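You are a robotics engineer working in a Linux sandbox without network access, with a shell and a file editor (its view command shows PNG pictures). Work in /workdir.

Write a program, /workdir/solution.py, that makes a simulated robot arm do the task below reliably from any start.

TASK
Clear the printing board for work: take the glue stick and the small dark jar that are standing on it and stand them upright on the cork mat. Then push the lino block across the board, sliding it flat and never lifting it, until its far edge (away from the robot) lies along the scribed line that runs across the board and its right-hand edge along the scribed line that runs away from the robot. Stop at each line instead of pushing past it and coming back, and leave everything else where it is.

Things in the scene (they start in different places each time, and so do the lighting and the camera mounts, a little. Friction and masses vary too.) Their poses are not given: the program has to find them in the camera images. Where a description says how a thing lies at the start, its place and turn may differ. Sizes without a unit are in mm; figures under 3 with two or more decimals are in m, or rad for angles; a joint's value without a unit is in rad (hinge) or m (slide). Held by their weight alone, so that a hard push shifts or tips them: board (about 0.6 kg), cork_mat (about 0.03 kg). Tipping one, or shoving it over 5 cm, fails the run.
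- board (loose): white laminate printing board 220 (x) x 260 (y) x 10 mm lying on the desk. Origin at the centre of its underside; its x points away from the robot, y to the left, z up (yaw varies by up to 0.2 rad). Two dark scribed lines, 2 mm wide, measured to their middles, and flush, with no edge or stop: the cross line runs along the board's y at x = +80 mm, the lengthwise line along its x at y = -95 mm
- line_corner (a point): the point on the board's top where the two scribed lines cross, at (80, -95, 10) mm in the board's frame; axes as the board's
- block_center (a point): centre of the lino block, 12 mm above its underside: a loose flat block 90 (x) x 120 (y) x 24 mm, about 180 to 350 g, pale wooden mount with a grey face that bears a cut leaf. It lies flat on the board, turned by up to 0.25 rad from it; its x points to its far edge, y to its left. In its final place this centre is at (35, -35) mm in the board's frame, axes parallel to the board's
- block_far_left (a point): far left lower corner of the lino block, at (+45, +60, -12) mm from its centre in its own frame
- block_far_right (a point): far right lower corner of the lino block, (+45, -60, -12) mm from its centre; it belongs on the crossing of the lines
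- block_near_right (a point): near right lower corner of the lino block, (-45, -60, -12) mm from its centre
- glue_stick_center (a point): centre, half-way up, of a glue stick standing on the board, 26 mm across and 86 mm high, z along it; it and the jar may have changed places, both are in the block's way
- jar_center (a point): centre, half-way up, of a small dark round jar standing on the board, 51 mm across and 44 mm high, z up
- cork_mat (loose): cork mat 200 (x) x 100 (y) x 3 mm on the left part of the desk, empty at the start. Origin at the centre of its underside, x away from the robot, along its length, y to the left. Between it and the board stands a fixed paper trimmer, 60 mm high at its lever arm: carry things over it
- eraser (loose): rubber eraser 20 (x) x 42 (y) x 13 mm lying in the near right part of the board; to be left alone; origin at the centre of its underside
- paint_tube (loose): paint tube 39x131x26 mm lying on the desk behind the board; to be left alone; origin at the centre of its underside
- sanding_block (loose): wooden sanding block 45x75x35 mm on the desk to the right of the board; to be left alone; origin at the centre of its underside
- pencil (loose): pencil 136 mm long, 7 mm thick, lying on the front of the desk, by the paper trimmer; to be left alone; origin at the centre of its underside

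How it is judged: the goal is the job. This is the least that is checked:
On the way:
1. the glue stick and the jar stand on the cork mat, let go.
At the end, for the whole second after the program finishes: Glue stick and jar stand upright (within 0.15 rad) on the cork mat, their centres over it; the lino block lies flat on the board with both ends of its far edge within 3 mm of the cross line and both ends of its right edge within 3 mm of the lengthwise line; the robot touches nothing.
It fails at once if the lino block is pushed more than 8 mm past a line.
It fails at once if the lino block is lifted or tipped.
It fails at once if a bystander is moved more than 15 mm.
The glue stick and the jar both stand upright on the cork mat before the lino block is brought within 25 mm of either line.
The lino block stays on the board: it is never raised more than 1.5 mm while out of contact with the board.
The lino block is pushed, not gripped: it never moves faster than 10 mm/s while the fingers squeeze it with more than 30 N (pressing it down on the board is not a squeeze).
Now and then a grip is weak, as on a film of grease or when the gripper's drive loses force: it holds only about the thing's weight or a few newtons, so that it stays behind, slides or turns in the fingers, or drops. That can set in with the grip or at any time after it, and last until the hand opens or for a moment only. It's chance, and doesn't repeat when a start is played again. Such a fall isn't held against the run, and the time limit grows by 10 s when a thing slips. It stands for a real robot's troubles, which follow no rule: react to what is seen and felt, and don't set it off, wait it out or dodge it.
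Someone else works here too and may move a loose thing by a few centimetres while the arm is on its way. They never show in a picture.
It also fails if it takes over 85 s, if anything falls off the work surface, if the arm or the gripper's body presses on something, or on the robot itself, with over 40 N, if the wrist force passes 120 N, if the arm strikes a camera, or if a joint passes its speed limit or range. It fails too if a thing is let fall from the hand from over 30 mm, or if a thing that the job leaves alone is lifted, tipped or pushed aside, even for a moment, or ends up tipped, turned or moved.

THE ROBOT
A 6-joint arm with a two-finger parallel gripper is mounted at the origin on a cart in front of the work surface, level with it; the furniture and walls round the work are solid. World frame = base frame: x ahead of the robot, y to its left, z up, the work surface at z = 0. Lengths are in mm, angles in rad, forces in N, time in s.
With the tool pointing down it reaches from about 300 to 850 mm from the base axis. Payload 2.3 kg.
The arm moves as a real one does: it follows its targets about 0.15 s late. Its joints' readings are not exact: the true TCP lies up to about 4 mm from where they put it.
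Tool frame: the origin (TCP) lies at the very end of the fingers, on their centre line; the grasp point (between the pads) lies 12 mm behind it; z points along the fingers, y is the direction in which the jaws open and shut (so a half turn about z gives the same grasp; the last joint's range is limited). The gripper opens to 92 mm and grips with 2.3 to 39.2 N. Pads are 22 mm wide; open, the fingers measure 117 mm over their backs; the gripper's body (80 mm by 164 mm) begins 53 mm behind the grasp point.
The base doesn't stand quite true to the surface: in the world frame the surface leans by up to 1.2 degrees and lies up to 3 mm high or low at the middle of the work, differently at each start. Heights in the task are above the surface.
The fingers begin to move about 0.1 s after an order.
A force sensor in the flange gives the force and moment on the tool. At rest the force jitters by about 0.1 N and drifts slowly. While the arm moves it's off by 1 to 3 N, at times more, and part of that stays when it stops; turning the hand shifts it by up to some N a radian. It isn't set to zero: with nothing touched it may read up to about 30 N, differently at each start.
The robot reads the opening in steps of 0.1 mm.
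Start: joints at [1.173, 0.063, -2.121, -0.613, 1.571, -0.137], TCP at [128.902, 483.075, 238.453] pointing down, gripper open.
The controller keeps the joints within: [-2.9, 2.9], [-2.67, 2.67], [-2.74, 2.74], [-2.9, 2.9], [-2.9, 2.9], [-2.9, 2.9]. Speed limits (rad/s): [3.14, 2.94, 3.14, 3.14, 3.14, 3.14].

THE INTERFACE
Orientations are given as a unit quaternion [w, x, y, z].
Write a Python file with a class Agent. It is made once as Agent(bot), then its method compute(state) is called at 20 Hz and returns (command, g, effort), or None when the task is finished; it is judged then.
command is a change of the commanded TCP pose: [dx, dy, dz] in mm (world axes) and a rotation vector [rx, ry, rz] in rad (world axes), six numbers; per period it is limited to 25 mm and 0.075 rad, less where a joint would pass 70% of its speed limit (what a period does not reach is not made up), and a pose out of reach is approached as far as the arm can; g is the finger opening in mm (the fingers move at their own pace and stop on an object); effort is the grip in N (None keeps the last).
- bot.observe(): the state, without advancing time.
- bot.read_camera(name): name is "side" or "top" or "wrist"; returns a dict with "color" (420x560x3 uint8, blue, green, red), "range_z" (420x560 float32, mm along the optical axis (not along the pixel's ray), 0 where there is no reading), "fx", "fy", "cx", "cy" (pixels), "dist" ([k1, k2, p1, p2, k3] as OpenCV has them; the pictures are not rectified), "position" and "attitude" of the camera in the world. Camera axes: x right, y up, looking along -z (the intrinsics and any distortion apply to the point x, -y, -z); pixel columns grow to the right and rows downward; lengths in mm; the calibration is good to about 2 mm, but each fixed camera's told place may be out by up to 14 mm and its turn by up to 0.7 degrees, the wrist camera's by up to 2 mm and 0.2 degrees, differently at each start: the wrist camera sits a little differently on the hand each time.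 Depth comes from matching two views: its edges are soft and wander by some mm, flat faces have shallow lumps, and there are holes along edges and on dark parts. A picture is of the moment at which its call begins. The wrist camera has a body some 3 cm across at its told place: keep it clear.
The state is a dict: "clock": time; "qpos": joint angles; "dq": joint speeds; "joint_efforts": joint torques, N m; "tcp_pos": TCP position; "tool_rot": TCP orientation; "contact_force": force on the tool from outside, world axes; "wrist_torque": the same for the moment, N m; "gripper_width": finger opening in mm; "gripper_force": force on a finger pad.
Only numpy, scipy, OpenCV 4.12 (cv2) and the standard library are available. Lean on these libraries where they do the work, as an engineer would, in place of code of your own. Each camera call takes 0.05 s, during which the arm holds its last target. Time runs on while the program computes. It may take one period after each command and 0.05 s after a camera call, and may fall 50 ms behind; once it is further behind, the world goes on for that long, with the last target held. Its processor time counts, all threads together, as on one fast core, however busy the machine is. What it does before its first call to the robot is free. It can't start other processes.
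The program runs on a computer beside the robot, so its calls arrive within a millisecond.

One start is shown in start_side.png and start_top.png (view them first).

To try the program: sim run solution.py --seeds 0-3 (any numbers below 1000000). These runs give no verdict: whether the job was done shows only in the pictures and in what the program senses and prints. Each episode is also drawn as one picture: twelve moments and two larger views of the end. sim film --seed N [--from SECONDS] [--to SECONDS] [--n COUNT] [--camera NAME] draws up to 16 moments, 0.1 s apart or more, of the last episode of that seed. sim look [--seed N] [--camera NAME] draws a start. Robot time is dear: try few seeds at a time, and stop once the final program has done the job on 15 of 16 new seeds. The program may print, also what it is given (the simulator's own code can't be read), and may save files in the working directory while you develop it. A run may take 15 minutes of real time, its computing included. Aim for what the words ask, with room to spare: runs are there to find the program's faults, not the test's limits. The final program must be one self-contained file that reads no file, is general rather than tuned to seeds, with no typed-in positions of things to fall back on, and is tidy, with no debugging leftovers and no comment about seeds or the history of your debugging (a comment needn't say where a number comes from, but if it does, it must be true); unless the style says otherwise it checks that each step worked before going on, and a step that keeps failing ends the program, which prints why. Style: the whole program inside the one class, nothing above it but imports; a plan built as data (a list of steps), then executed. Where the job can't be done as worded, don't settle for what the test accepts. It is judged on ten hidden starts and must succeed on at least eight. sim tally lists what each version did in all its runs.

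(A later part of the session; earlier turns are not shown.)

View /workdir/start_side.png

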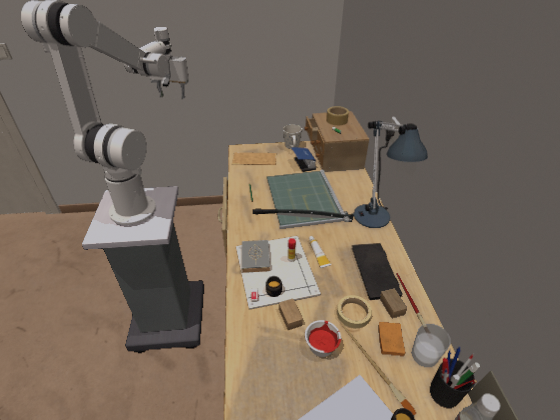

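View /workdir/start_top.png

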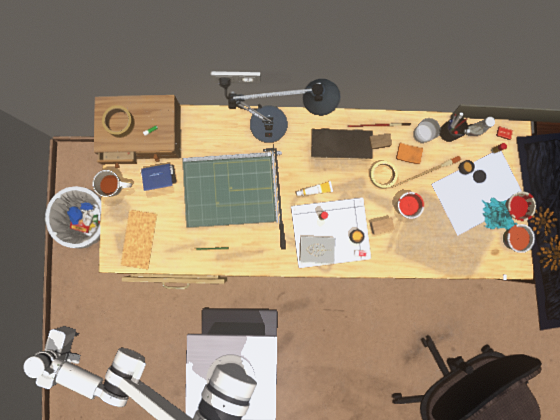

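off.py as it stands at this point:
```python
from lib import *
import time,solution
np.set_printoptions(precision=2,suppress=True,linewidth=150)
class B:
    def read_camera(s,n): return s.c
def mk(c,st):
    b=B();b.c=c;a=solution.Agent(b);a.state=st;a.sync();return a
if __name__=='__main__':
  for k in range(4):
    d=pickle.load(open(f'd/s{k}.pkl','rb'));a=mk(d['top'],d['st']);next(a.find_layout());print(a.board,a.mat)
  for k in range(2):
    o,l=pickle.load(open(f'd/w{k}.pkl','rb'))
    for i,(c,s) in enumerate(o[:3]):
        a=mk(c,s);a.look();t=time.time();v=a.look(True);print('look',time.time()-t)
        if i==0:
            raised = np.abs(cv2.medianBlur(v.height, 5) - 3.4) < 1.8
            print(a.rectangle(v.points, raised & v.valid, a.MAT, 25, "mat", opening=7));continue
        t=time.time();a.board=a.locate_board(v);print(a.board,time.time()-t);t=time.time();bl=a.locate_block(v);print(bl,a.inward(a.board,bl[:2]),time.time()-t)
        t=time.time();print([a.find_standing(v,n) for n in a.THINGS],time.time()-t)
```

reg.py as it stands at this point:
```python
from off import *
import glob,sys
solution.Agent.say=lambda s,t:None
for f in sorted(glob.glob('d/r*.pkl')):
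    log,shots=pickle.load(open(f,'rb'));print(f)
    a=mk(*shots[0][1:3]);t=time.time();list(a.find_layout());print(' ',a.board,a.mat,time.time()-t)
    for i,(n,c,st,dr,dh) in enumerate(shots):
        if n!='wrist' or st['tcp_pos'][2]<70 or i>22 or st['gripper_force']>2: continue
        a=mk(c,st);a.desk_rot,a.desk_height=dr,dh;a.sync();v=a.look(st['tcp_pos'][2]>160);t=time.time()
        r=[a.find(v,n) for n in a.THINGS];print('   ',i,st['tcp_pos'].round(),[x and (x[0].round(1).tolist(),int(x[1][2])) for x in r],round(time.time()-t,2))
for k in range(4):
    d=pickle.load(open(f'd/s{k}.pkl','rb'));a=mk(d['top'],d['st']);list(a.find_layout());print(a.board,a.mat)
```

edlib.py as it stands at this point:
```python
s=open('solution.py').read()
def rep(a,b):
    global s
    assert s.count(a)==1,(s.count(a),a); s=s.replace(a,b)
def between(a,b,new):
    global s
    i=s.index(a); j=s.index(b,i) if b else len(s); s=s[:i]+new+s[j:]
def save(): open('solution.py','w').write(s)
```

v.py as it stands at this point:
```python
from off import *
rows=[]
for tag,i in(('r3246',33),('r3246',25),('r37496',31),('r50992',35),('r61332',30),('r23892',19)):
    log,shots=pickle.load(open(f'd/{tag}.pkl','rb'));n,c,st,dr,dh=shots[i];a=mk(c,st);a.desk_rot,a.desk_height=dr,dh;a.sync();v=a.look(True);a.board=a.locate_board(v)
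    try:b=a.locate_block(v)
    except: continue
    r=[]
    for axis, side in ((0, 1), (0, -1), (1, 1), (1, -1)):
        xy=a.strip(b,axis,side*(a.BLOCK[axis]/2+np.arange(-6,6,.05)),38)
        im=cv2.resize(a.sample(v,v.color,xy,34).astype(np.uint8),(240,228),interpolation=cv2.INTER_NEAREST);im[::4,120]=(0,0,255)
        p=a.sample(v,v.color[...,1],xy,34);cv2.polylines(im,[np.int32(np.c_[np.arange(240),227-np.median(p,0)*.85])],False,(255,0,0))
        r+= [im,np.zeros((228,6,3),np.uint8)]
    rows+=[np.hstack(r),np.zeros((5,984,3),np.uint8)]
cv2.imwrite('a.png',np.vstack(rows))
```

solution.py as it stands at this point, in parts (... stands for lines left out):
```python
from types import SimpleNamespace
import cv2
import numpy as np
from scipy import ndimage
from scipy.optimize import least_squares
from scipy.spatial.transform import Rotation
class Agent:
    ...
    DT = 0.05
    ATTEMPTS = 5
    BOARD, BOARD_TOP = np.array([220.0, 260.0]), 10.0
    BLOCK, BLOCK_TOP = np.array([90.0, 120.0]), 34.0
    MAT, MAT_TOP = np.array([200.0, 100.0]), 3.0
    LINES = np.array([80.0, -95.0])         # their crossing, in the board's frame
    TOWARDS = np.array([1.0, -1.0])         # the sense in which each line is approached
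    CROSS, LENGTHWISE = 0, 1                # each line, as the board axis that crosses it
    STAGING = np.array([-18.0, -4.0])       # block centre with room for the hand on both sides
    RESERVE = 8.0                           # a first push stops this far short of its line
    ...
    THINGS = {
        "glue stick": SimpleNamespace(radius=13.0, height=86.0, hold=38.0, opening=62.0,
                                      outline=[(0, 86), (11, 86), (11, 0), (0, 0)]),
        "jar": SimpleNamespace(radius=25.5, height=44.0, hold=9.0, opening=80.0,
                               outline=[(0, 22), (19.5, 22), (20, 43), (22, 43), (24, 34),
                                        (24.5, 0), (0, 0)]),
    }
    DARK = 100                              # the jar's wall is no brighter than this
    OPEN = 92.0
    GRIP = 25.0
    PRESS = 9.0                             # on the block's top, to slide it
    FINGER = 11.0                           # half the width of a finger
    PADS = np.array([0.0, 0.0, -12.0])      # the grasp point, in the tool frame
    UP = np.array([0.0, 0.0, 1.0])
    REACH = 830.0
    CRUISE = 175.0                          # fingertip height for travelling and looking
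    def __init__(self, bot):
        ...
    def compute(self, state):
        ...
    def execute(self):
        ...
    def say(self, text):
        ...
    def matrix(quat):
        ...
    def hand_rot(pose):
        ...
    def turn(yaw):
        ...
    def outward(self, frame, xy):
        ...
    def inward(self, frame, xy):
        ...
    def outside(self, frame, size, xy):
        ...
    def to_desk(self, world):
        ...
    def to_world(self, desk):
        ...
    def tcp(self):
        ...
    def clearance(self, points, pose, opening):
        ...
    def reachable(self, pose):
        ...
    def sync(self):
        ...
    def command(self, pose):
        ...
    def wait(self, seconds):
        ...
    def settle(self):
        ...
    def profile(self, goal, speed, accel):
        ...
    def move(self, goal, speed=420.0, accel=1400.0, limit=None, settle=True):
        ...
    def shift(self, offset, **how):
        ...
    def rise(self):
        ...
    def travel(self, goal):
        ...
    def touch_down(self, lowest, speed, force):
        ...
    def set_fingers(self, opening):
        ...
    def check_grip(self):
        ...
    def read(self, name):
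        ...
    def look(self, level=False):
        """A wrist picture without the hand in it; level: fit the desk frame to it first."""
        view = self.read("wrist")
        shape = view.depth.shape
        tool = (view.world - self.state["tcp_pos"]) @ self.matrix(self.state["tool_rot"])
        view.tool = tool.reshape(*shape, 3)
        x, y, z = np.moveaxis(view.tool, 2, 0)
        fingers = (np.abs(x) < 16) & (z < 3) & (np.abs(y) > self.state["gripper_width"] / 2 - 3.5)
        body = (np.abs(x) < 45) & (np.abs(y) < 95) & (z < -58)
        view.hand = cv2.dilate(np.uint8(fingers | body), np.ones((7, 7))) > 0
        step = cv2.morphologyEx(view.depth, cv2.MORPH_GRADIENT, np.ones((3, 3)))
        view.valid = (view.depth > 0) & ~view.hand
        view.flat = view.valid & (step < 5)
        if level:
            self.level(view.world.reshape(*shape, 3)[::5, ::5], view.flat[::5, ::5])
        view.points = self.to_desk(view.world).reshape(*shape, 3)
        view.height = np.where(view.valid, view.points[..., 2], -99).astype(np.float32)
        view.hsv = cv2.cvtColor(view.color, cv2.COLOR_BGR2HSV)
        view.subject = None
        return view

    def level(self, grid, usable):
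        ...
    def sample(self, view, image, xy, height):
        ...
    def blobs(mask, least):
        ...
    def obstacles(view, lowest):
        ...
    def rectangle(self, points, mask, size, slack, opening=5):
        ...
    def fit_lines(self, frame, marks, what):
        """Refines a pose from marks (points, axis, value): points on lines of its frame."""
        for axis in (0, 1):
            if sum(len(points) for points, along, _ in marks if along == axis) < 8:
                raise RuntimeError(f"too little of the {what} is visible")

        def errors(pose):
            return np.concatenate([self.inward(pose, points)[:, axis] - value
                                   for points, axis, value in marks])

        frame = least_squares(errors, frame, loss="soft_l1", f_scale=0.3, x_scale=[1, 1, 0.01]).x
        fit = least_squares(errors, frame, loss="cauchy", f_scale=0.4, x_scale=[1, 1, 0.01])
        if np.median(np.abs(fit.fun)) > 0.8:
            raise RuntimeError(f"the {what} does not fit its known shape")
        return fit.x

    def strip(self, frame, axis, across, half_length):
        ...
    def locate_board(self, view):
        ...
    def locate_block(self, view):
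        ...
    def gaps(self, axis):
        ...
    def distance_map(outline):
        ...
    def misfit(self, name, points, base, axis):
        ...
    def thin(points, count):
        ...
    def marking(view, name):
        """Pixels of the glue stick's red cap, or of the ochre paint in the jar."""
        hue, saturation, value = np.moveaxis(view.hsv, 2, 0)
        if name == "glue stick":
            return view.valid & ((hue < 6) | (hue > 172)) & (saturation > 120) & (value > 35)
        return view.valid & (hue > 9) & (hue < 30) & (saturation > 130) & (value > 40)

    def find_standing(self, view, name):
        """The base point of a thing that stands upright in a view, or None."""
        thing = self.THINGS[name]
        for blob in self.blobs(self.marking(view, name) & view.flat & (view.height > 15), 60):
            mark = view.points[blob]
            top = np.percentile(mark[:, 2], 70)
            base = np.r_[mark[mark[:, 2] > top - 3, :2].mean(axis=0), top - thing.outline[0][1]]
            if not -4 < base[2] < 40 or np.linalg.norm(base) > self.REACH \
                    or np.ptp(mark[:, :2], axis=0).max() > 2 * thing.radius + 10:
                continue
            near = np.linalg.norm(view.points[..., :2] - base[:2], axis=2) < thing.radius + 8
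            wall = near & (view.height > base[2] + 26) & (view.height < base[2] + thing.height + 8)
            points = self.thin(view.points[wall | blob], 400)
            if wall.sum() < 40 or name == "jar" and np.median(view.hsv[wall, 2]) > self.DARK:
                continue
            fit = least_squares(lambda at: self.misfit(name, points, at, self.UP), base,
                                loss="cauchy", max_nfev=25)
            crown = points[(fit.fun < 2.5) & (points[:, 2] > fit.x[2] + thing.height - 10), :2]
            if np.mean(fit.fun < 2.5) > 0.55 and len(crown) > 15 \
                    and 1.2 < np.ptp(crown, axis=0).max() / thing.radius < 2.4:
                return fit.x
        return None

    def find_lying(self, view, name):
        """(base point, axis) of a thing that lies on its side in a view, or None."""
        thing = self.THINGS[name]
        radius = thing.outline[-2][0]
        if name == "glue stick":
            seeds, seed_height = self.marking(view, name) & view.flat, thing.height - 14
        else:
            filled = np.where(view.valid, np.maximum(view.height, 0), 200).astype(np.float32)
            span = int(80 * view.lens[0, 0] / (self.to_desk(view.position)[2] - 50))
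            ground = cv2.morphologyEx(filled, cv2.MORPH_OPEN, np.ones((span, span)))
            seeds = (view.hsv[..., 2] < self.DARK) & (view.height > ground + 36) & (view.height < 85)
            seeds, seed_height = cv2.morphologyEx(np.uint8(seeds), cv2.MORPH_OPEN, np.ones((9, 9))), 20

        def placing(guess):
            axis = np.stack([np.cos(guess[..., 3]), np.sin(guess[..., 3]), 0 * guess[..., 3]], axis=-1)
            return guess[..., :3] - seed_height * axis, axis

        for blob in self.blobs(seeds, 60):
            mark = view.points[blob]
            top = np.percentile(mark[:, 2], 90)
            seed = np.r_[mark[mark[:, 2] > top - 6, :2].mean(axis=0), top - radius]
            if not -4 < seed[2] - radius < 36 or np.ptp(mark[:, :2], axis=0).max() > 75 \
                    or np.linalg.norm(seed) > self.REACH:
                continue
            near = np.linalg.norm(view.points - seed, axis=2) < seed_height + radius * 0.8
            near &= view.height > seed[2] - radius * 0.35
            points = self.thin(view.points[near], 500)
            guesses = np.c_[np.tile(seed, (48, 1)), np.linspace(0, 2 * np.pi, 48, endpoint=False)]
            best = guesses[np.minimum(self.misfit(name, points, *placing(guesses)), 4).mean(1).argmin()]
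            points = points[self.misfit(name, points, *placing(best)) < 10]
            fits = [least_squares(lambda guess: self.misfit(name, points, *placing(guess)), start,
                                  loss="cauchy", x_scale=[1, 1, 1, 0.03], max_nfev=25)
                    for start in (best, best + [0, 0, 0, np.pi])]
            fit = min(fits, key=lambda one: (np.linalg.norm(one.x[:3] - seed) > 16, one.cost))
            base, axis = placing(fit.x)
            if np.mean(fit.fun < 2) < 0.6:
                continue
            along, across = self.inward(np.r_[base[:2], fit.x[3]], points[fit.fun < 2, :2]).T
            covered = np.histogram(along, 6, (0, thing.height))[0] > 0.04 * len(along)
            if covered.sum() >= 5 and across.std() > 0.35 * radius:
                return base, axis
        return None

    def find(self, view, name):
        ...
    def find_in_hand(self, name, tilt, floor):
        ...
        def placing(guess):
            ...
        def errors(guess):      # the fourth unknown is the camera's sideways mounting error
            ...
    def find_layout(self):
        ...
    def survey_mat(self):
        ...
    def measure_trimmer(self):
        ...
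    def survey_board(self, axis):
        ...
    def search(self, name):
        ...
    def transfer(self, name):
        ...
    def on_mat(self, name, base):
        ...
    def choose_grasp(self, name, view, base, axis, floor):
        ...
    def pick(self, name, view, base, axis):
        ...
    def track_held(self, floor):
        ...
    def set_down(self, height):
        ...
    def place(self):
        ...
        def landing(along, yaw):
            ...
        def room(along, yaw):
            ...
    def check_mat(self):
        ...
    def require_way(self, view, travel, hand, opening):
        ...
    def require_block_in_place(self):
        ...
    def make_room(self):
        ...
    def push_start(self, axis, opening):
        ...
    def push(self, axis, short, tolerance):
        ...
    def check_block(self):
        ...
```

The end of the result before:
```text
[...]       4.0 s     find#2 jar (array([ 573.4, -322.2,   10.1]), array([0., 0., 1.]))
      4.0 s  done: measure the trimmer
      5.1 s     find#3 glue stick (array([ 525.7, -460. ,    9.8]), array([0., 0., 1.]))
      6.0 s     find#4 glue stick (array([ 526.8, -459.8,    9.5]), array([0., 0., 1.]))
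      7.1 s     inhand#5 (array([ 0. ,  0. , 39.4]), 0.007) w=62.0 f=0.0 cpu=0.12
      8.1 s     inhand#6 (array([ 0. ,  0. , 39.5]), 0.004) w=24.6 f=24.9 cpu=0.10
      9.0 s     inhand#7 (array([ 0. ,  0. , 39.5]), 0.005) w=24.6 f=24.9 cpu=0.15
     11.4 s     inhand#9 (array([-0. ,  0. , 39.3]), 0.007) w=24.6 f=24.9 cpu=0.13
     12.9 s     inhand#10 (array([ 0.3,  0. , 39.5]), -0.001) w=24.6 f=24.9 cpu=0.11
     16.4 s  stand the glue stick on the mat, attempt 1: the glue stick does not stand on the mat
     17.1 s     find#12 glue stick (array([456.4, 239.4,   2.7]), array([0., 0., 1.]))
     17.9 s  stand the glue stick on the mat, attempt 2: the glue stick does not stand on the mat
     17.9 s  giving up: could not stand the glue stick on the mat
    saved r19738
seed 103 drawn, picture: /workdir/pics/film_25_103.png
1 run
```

```bash
cd /workdir; cat > v.py <<'E'
from off import *
from scipy.optimize import least_squares
log,shots=pickle.load(open('d/r19738.pkl','rb'));ims=[]
for i in (11,13):
    n,c,st,dr,dh=shots[i];a=mk(c,st);a.desk_rot,a.desk_height=dr,dh;a.sync();view=a.look(True);name='glue stick';thing=a.THINGS[name]
    print(a.find_standing(view,name))
    for blob in a.blobs(a.marking(view, name) & view.flat & (view.height > 15), 20):
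        mark=view.points[blob];print(blob.sum(),np.percentile(mark[:,2],[10,50,70,90]),np.ptp(mark,axis=0),view.hsv[blob].mean(0))
    raised = np.abs(cv2.medianBlur(view.height, 5) - 3.4) < 1.8
    print(a.rectangle(view.points, raised & view.valid, a.MAT, 14, opening=7))
    ims.append(np.hstack([cv2.resize(x[150:280,200:340],None,fx=4,fy=4,interpolation=0) for x in (c['color'],hm(view.height,0,100),np.uint8(np.dstack([view.flat,a.marking(view,name),view.hand])*200))]))
cv2.imwrite('a.png',np.vstack(ims))
E
python3 v.py
```

View /workdir/a.png

```text
None
30 [87.64 88.27 88.51 88.73] [5.62 9.77 4.94] [  4.17 191.7  151.3 ]
27 [88.31 88.68 88.86 89.04] [9.2  5.68 1.06] [  5.   183.56 118.11]
[505.63 242.36   0.06]
None
51 [87.5  88.25 88.46 88.87] [ 5.25 14.89  3.61] [  3.8  194.55 160.9 ]
27 [88.38 88.71 88.8  88.98] [8.53 6.06 0.78] [  5.   183.44 119.41]
[505.71 242.08   0.06]
```

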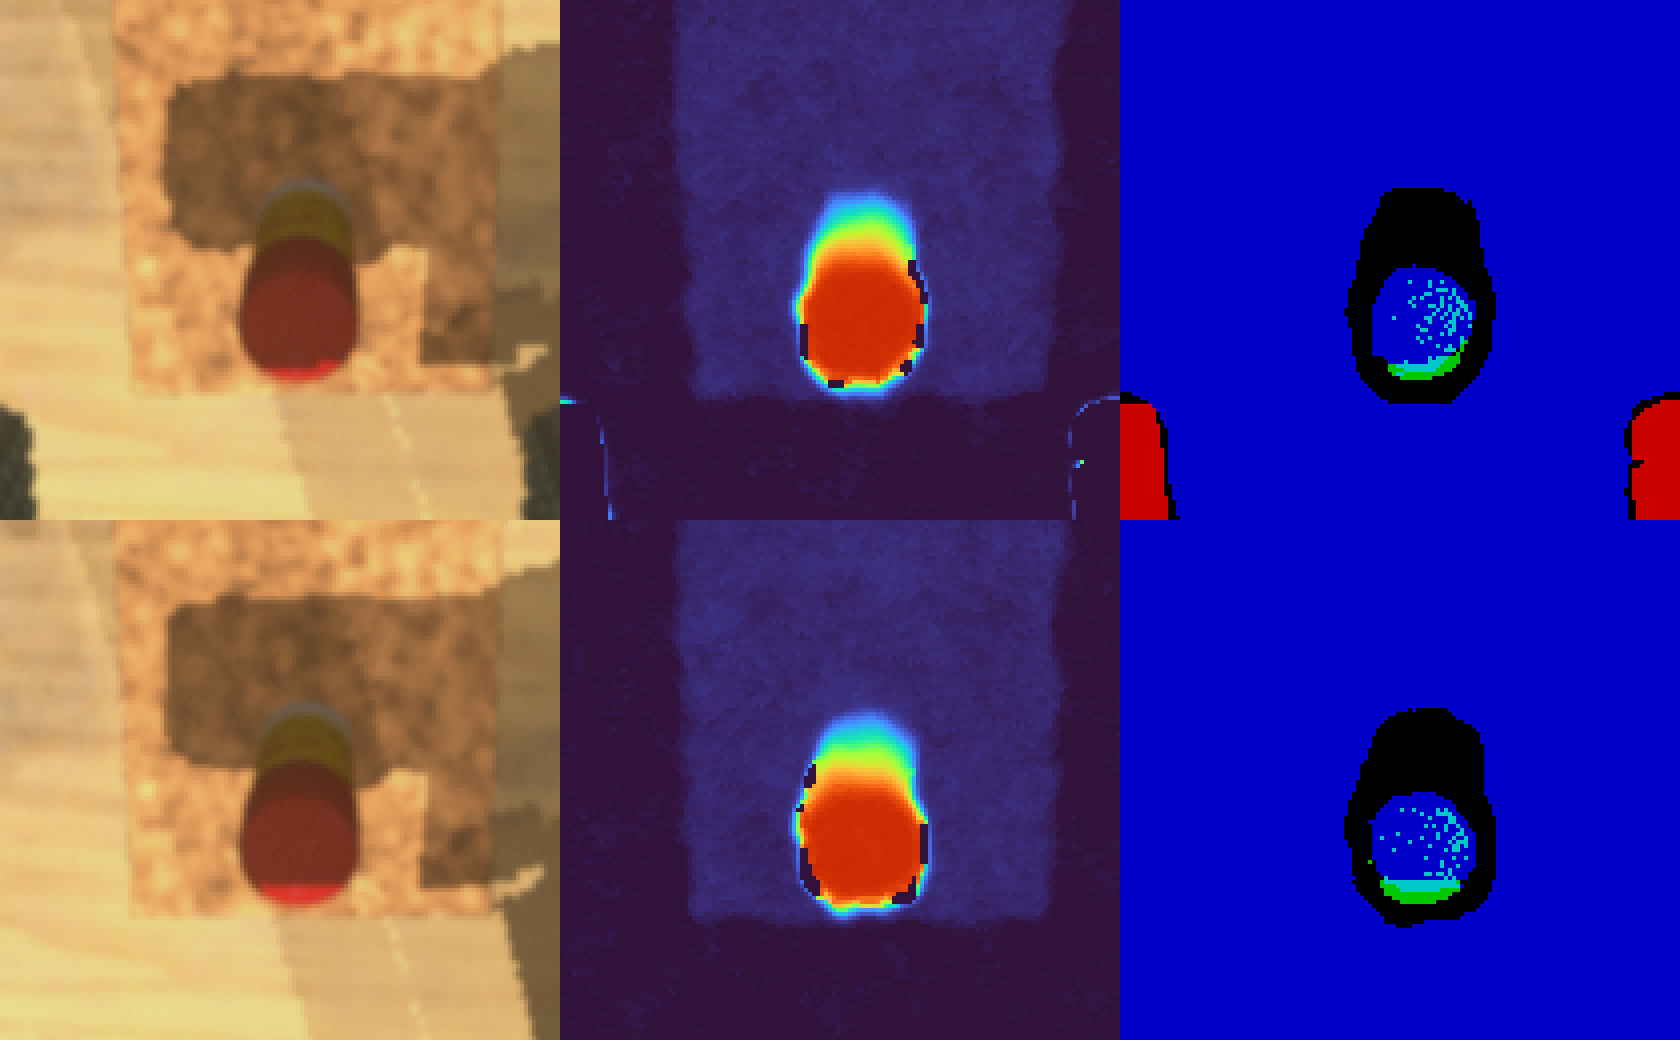

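```bash
cd /workdir; OMP_NUM_THREADS=1 python3 reg.py | sed 's/ [0-9.]*$//' > before.txt; cat > ed.py <<'E'
from edlib import *
between("        hue, saturation, value = np.moveaxis","    def find_standing",'''        blue, green, red = np.moveaxis(np.float32(view.color), 2, 0)
        raised = view.flat & (view.height > 15) & (red > 45)
        if name == "glue stick":
            return raised & (green < 0.6 * red) & (blue < 0.65 * red)
        return raised & (green > 0.5 * red) & (blue < 0.55 * red)

''')
rep("self.marking(view, name) & view.flat & (view.height > 15), 60)","self.marking(view, name), 60)")
rep("self.marking(view, name) & view.flat, thing","self.marking(view, name), thing")
rep("view.hsv = cv2.cvtColor(view.color, cv2.COLOR_BGR2HSV)","view.dark = cv2.cvtColor(view.color, cv2.COLOR_BGR2GRAY) < self.DARK")
rep("name == \"jar\" and np.median(view.hsv[wall, 2]) > self.DARK:","(name == \"jar\" and view.dark[wall].mean() < 0.5):")
rep("(view.hsv[..., 2] < self.DARK) &","view.dark &")
between("            crown = points[","                return fit.x\n","""            crown = (points - fit.x)[(fit.fun < 2.5) & (points[:, 2] > fit.x[2] + thing.height - 12)]
            sectors = np.histogram(np.arctan2(crown[:, 1], crown[:, 0]), 12, (-np.pi, np.pi))[0]
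            if np.mean(fit.fun < 2.5) > 0.55 and np.count_nonzero(sectors) >= 8:
""")
save()
E
python3 ed.py; OMP_NUM_THREADS=1 python3 reg.py | sed 's/ [0-9.]*$//' > after.txt; python3 - <<'E'
import re,numpy as np
for a,b in zip(open('before.txt'),open('after.txt')):
    x,y=[np.array(re.findall(r'-?\d+\.?\d*',s),float) for s in (a,b)]
    if a.startswith('d/'):print(a,end='')
    elif len(x)!=len(y) or abs(x-y).max()>1.5: print(a,b,end='')
E
grep -c . after.txt; grep ", 0)" after.txt; grep -A9 r46752 after.txt | tail -2; awk '/r46752/{f=1} /r50992/{f=0} f' after.txt | tail -7
```

```text
d/r19738.pkl
    11 [470. 240. 181.] [None, None]
     11 [470. 240. 181.] [([456.5, 240.4, 2.6], 1), None]
    13 [471. 241. 181.] [None, None]
     13 [471. 241. 181.] [([456.5, 240.6, 2.5], 1), None]
d/r23892.pkl
d/r28431.pkl
d/r3246.pkl
    1 [469. 363. 185.] [None, ([657.3, 453.3, 15.6], 1)]
     1 [469. 363. 185.] [None, None]
    10 [469. 345. 187.] [([460.7, 349.0, 3.1], 1), ([649.7, 450.6, 15.4], 1)]
     10 [469. 345. 187.] [([460.7, 349.0, 3.1], 1), None]
d/r37265.pkl
d/r37496.pkl
    1 [462. 308. 185.] [None, None]
     1 [462. 308. 185.] [([635.7, 495.3, 37.7], 0), None]
    4 [ 597. -307.  118.] [([598.4, -305.3, 10.1], 1), ([532.1, -406.7, 10.0], 1)]
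     4 [ 597. -307.  118.] [([598.4, -305.3, 10.1], 1), None]
d/r46752.pkl
    19 [537. -23. 306.] [([472.3, 278.9, 2.9], 1), ([522.5, -165.7, 0.9], 1)]
     19 [537. -23. 306.] [([472.3, 278.9, 2.9], 1), None]
    20 [527. 281. 303.] [([473.0, 276.1, 3.1], 1), None]
     20 [527. 281. 303.] [([472.9, 276.0, 3.1], 1), ([674.1, 284.7, 41.6], 0)]
d/r50992.pkl
    17 [442.  65. 176.] [None, ([493.3, 185.6, -0.2], 1)]
     17 [442.  65. 176.] [None, None]
d/r61332.pkl
111
    8 [447.  77. 180.] [([515.6, 205.2, 14.1], 0), None]
    9 [475. 205.  90.] [([515.3, 213.3, 12.9], 0), None]
    10 [452. 216. 179.] [([514.7, 212.5, 14.1], 0), None]
    11 [475. 215.  89.] [([515.4, 212.5, 13.5], 0), None]
    17 [478.  81. 182.] [([465.1, 299.4, 2.9], 1), ([418.2, 130.1, 25.7], 0)]
    18 [378. 117. 178.] [([464.6, 299.1, 2.9], 1), ([407.6, 145.0, 25.7], 0)]
    8 [453.  76. 178.] [([469.5, 66.6, 13.9], 0), None]
    9 [451. 105.  87.] [([468.3, 64.1, 12.4], 0), None]
    1 [462. 308. 185.] [([635.7, 495.3, 37.7], 0), None]
    20 [527. 281. 303.] [([472.9, 276.0, 3.1], 1), ([674.1, 284.7, 41.6], 0)]
    13 [ 594. -303.   99.] [None, ([593.4, -303.1, 10.3], 1)]
    17 [ 546. -171.  177.] [None, ([525.3, -163.5, -0.0], 1)]
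    13 [ 594. -303.   99.] [None, ([593.4, -303.1, 10.3], 1)]
    17 [ 546. -171.  177.] [None, ([525.3, -163.5, -0.0], 1)]
    18 [ 572. -170.  305.] [None, ([523.8, -163.4, -0.0], 1)]
    19 [537. -23. 306.] [([472.3, 278.9, 2.9], 1), None]
    20 [527. 281. 303.] [([472.9, 276.0, 3.1], 1), ([674.1, 284.7, 41.6], 0)]
    21 [ 548. -323.  308.] [None, ([525.8, -163.5, 0.2], 1)]
    22 [ 547. -172.  178.] [None, ([525.4, -163.3, 0.1], 1)]
```

```bash
cd /workdir; cat > v.py <<'E'
import re,sys,types
src=open('solution.py').read()
src=src.replace("            if np.mean(fit.fun < 2.5) > 0.55 and","            print('   stand',name,fit.x.round(),np.mean(fit.fun<2.5).round(2),np.count_nonzero(sectors),blob.sum())\n            if np.mean(fit.fun < 2.5) > 0.55 and")
src=src.replace("            if covered.sum() >= 5 and","            ring=view.flat&(self.outside(np.r_[(base+axis*thing.height/2)[:2],fit.x[3]],np.array([thing.height,2*radius]),view.points[...,:2])<25); print('   lie',name,base.round(),np.mean(fit.fun<2).round(2),np.median(fit.fun).round(2),covered.sum(),(across.std()/radius).round(2),np.mean(abs(view.height[ring]-base[2]+radius)<5).round(2))\n            if covered.sum() >= 5 and")
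m=types.ModuleType('solution');exec(src,m.__dict__);sys.modules['solution']=m
from off import *
for tag,i,nm in(('r37496',4,1),('r50992',17,1),('r46752',19,1),('r37496',1,0),('r46752',20,1),('r23892',8,0),('r23892',9,0),('r23892',11,0),('r37265',8,0),('r37265',9,0),('r28431',17,1),('r28431',18,1),('r3246',1,1),('r3246',10,1),('r3246',12,1),('r3246',2,1)):
    log,shots=pickle.load(open(f'd/{tag}.pkl','rb'));n,c,st,dr,dh=shots[i];a=mk(c,st);a.desk_rot,a.desk_height=dr,dh;a.sync();v=a.look(st['tcp_pos'][2]>160);print(tag,i);a.find(v,list(a.THINGS)[nm])
E
python3 v.py
```

```text
r37496 4
   stand jar [ 532. -407.   10.] 0.95 7 523
   lie jar [ 630. -311.   65.] 0.78 0.88 4 0.28 0.0
   lie jar [ 699. -127.   54.] 0.72 0.99 6 0.15 0.0
r50992 17
   stand jar [498. 183.  22.] 0.78 0 1559
   stand jar [427. 319.  28.] 0.7 3 640
   lie jar [419. 273.  55.] 0.86 0.91 3 0.22 0.02
r46752 19
   stand jar [ 522. -166.    1.] 0.86 7 230
   stand jar [495. 260.  41.] 0.5 3 84
   lie jar [490. 252.  62.] 0.7 1.27 3 0.24 0.01
   lie jar [ 700. -119.   47.] 0.64 1.34 3 0.58 0.27
r37496 1
   lie glue stick [636. 495.  38.] 0.64 1.46 5 0.78 0.01
r46752 20
   lie jar [674. 285.  42.] 0.64 1.49 5 0.38 0.0
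r23892 8
   lie glue stick [516. 205.  14.] 0.95 0.48 6 0.59 0.76
r23892 9
   lie glue stick [515. 213.  13.] 0.99 0.41 6 0.59 0.78
r23892 11
   lie glue stick [515. 212.  13.] 1.0 0.43 6 0.61 0.79
r37265 8
   lie glue stick [470.  67.  14.] 0.99 0.47 6 0.59 0.81
r37265 9
   lie glue stick [468.  64.  12.] 0.98 0.4 6 0.62 0.77
r28431 17
   stand jar [478. 272.  33.] 0.54 2 652
   lie jar [418. 130.  26.] 0.96 0.51 6 0.52 0.76
r28431 18
   stand jar [461. 269.  36.] 0.59 2 612
   lie jar [408. 145.  26.] 0.97 0.38 6 0.56 0.77
r3246 1
   lie jar [623. 479.  57.] 0.73 1.25 3 0.57 0.1
   lie jar [606. 414.  66.] 0.83 1.05 3 0.48 0.07
r3246 10
   lie jar [628. 486.  58.] 0.76 1.1 3 0.45 0.13
   lie jar [608. 412.  65.] 0.74 1.26 2 0.5 0.08
   lie jar [492. 342.  63.] 0.75 0.84 4 0.26 0.0
r3246 12
   stand jar [ 578. -302.   10.] 0.96 12 1530
r3246 2
   stand jar [ 577. -302.   10.] 1.0 12 830
```

```bash
cd /workdir; cat > ed.py <<'E'
from edlib import *
rep("""            top = np.percentile(mark[:, 2], 70)
            base = np.r_[mark[mark[:, 2] > top - 3, :2].mean(axis=0), top - thing.outline[0][1]]
""","""            disc = np.abs(mark[:, 2] - np.bincount(np.int32(mark[:, 2])).argmax()) < 3
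            base = mark[disc].mean(axis=0) - self.UP * thing.outline[0][1]
""")
rep("(view.height > 15) & (red > 45)","(view.height > 15) & (red > 60)")
rep("> 0.55 and np.count_nonzero(sectors) >= 8","> 0.65 and np.count_nonzero(sectors) >= 6")
rep("if np.mean(fit.fun < 2) < 0.6:","if np.mean(fit.fun < 2) < 0.85:")
save()
E
python3 ed.py; sed -i 's/ or i>22//' reg.py; OMP_NUM_THREADS=1 python3 reg.py | sed 's/ [0-9.]*$//' > after.txt; grep -v "None, None" after.txt | cut -c1-110
```

```text
d/r19738.pkl
  [ 535.   -345.      0.15] [515.  285.    0.1]
    2 [ 512. -287.  242.] [([523.6, -457.6, 9.6], 1), ([573.4, -322.4, 10.1], 1)]
    3 [ 498. -458.  171.] [([525.8, -460.0, 9.8], 1), ([576.2, -323.0, 9.6], 1)]
    4 [ 525. -461.  121.] [([526.8, -459.8, 9.5], 1), ([576.2, -323.5, 9.5], 1)]
    11 [470. 240. 181.] [([456.5, 240.3, 2.6], 1), None]
    12 [434. 240. 173.] [([456.4, 239.5, 2.7], 1), None]
    13 [471. 241. 181.] [([456.4, 240.7, 2.5], 1), None]
d/r23892.pkl
  [ 575.  -315.    -0.1] [505.  350.   -0.2]
    2 [ 571. -253.  244.] [([543.5, -407.2, 10.1], 1), ([604.7, -309.0, 10.0], 1)]
    3 [ 522. -408.  173.] [([546.2, -409.4, 10.0], 1), ([607.2, -308.2, 9.6], 1)]
    4 [ 548. -411.  122.] [([546.4, -409.3, 10.0], 1), ([607.1, -308.2, 9.8], 1)]
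    8 [447.  77. 180.] [([515.6, 205.2, 14.1], 0), None]
    9 [475. 205.  90.] [([515.3, 213.3, 12.9], 0), None]
    10 [452. 216. 179.] [([514.7, 212.5, 14.1], 0), None]
    11 [475. 215.  89.] [([515.4, 212.5, 13.5], 0), None]
    18 [436. 314. 187.] [([420.1, 311.5, 2.8], 1), None]
    19 [ 582. -308.  172.] [None, ([605.1, -307.5, 10.1], 1)]
    20 [ 607. -308.   94.] [None, ([605.5, -307.9, 9.9], 1)]
    27 [441. 313. 187.] [([420.3, 312.0, 2.8], 1), ([517.2, 297.3, 2.9], 1)]
d/r28431.pkl
  [ 575.   -325.     -0.15] [515.  315.    0.1]
    2 [ 575. -264.  240.] [([634.5, -305.1, 10.1], 1), ([543.5, -398.0, 9.8], 1)]
    3 [ 613. -307.  173.] [([635.2, -306.2, 10.0], 1), None]
    4 [ 638. -308.  121.] [([635.5, -306.6, 10.1], 1), None]
    11 [482. 296. 188.] [([464.5, 299.1, 3.0], 1), None]
    12 [ 523. -399.  171.] [None, ([544.8, -399.3, 10.0], 1)]
    13 [ 547. -401.   93.] [None, ([545.1, -399.1, 9.9], 1)]
    17 [478.  81. 182.] [([465.1, 299.5, 2.8], 1), ([418.2, 130.1, 25.7], 0)]
    18 [378. 117. 178.] [([464.6, 299.2, 2.9], 1), ([407.6, 145.0, 25.7], 0)]
d/r3246.pkl
  [ 535.   -320.     -0.15] [510.  360.   -0.2]
    2 [ 532. -259.  241.] [([521.2, -394.3, 9.9], 1), ([577.5, -302.5, 10.2], 1)]
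    3 [ 497. -397.  167.] [([523.0, -396.5, 10.2], 1), ([579.7, -301.3, 9.7], 1)]
    4 [ 523. -399.  115.] [([523.4, -396.3, 10.4], 1), ([579.0, -301.6, 10.0], 1)]
    10 [469. 345. 187.] [([460.7, 349.0, 3.1], 1), None]
    11 [ 553. -304.  170.] [None, ([577.4, -301.8, 10.1], 1)]
    12 [ 578. -304.   96.] [None, ([578.2, -301.9, 10.3], 1)]
    18 [473. 345. 187.] [([461.1, 349.1, 3.2], 1), ([556.7, 330.9, 3.0], 1)]
    19 [470. 345. 187.] [([461.2, 349.4, 3.1], 1), ([556.9, 331.3, 3.1], 1)]
    20 [470. 345. 187.] [([460.7, 349.3, 3.1], 1), ([556.8, 331.1, 3.0], 1)]
d/r37265.pkl
  [ 535.   -320.     -0.15] [505.   285.    -0.15]
    2 [ 529. -256.  246.] [([518.6, -392.3, 10.1], 1), ([581.4, -321.8, 10.2], 1)]
    3 [ 493. -392.  177.] [([520.0, -394.8, 9.7], 1), ([583.3, -321.9, 9.7], 1)]
    4 [ 519. -395.  127.] [([521.2, -394.6, 9.8], 1), ([583.2, -322.8, 9.6], 1)]
    8 [453.  76. 178.] [([469.5, 66.6, 13.9], 0), None]
    9 [451. 105.  87.] [([468.3, 64.1, 12.4], 0), None]
    16 [462. 282. 181.] [([452.0, 282.3, 2.7], 1), None]
    17 [ 556. -320.  176.] [None, ([582.0, -321.9, 10.1], 1)]
    18 [ 582. -323.  100.] [None, ([582.8, -322.4, 9.8], 1)]
    25 [465. 280. 180.] [([452.0, 282.2, 2.8], 1), ([545.6, 267.8, 2.8], 1)]
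d/r37496.pkl
  [ 545. -355.   -0.] [500.   305.    -0.15]
    2 [ 524. -291.  239.] [([597.1, -305.2, 9.9], 1), ([531.9, -406.7, 9.9], 1)]
    3 [ 570. -308.  172.] [([597.8, -305.2, 9.9], 1), ([532.4, -406.2, 10.0], 1)]
    4 [ 597. -307.  118.] [([598.3, -305.3, 10.1], 1), ([532.3, -406.7, 10.0], 1)]
    10 [448. 346. 181.] [([440.8, 349.4, 3.0], 1), None]
    11 [ 505. -407.  168.] [None, ([533.7, -407.1, 10.0], 1)]
    12 [ 532. -409.   94.] [None, ([534.5, -408.3, 10.2], 1)]
    18 [451. 345. 181.] [([440.9, 349.9, 2.9], 1), ([538.6, 335.3, 2.8], 1)]
    19 [449. 346. 181.] [([440.4, 349.5, 2.8], 1), ([538.8, 335.7, 2.9], 1)]
    20 [449. 346. 181.] [([440.8, 349.6, 2.9], 1), ([538.9, 335.8, 2.7], 1)]
d/r46752.pkl
  [ 540.  -350.    -0.1] [500.   265.     0.15]
    2 [ 534. -285.  247.] [([539.4, -415.3, 10.2], 1), ([592.9, -302.6, 10.0], 1)]
    3 [ 516. -414.  178.] [([540.8, -414.9, 10.3], 1), ([594.6, -302.5, 10.0], 1)]
    4 [ 542. -415.  128.] [([541.3, -415.7, 10.5], 1), ([594.3, -302.5, 9.9], 1)]
    11 [489. 278. 182.] [([473.6, 275.6, 3.3], 1), None]
    12 [ 569. -300.  176.] [None, ([592.4, -303.0, 10.0], 1)]
    13 [ 594. -303.   99.] [None, ([593.3, -302.9, 10.4], 1)]
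    17 [ 546. -171.  177.] [None, ([525.3, -163.4, -0.0], 1)]
    18 [ 572. -170.  305.] [None, ([523.9, -163.2, 0.0], 1)]
    19 [537. -23. 306.] [([472.3, 278.9, 2.8], 1), ([522.6, -165.6, 0.9], 1)]
    20 [527. 281. 303.] [([472.9, 276.0, 3.1], 1), None]
    21 [ 548. -323.  308.] [None, ([525.8, -163.4, 0.2], 1)]
    22 [ 547. -172.  178.] [None, ([525.4, -163.4, 0.1], 1)]
    23 [ 572. -170.  305.] [None, ([524.9, -163.0, -0.2], 1)]
    24 [537. -23. 306.] [([472.9, 279.0, 2.7], 1), ([522.4, -165.5, 0.6], 1)]
    25 [527. 281. 303.] [([473.3, 275.7, 3.0], 1), None]
    26 [ 548. -323.  308.] [None, ([526.0, -162.9, 0.0], 1)]
    27 [ 547. -172.  178.] [None, ([525.4, -163.8, 0.2], 1)]
    28 [ 572. -170.  305.] [None, ([524.4, -163.6, 0.0], 1)]
    29 [537. -23. 306.] [([473.0, 278.2, 2.9], 1), ([522.5, -164.9, 0.7], 1)]
    30 [527. 281. 303.] [([473.2, 275.7, 3.2], 1), None]
    32 [ 548. -323.  309.] [None, ([526.1, -163.0, 0.2], 1)]
d/r50992.pkl
  [ 525.   -340.      0.15] [475.  320.    0.1]
    2 [ 502. -281.  243.] [([578.3, -306.0, 9.8], 1), ([519.8, -421.4, 9.9], 1)]
    3 [ 553. -306.  176.] [([579.3, -306.7, 10.0], 1), ([519.8, -421.7, 9.9], 1)]
    4 [ 579. -307.  124.] [([579.6, -307.3, 10.3], 1), ([520.6, -422.4, 9.8], 1)]
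    11 [440. 305. 178.] [([427.9, 303.9, 3.0], 1), None]
    12 [ 494. -419.  172.] [None, ([520.9, -422.1, 10.0], 1)]
    13 [ 521. -423.   96.] [None, ([521.2, -422.8, 10.0], 1)]
    17 [442.  65. 176.] [None, ([493.0, 185.6, -0.2], 1)]
    18 [493. 185.  81.] [None, ([492.6, 184.8, -0.5], 1)]
    25 [448. 306. 178.] [([428.1, 304.0, 3.0], 1), ([528.8, 313.9, 2.8], 1)]
d/r61332.pkl
  [ 510.  -345.    -0.2] [470.   330.    -0.15]
    2 [ 509. -278.  243.] [([587.0, -336.4, 9.8], 1), ([513.8, -415.0, 9.7], 1)]
    3 [ 562. -336.  173.] [([588.2, -337.9, 9.7], 1), ([514.4, -415.9, 9.9], 1)]
    4 [ 588. -338.  121.] [([588.7, -337.9, 9.9], 1), None]
    11 [451. 342. 176.] [([438.3, 342.2, 2.8], 1), None]
    12 [ 489. -412.  173.] [None, ([515.4, -416.0, 9.9], 1)]
    13 [ 516. -416.   90.] [None, ([515.8, -416.4, 9.8], 1)]
    16 [ 491. -416.  171.] [None, ([515.7, -415.0, 9.9], 1)]
    17 [ 516. -415.   91.] [None, ([515.8, -415.4, 9.9], 1)]
    24 [457. 341. 176.] [([438.4, 342.7, 2.9], 1), ([536.8, 326.1, 2.8], 1)]
[ 530.  -365.    -0.2] [505.  325.    0.1]
[ 545. -355.   -0.] [500.   305.    -0.15]
[ 520.  -310.     0.2] [470. 310.  -0.]
[ 535.   -320.     -0.15] [510.  360.   -0.2]
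```

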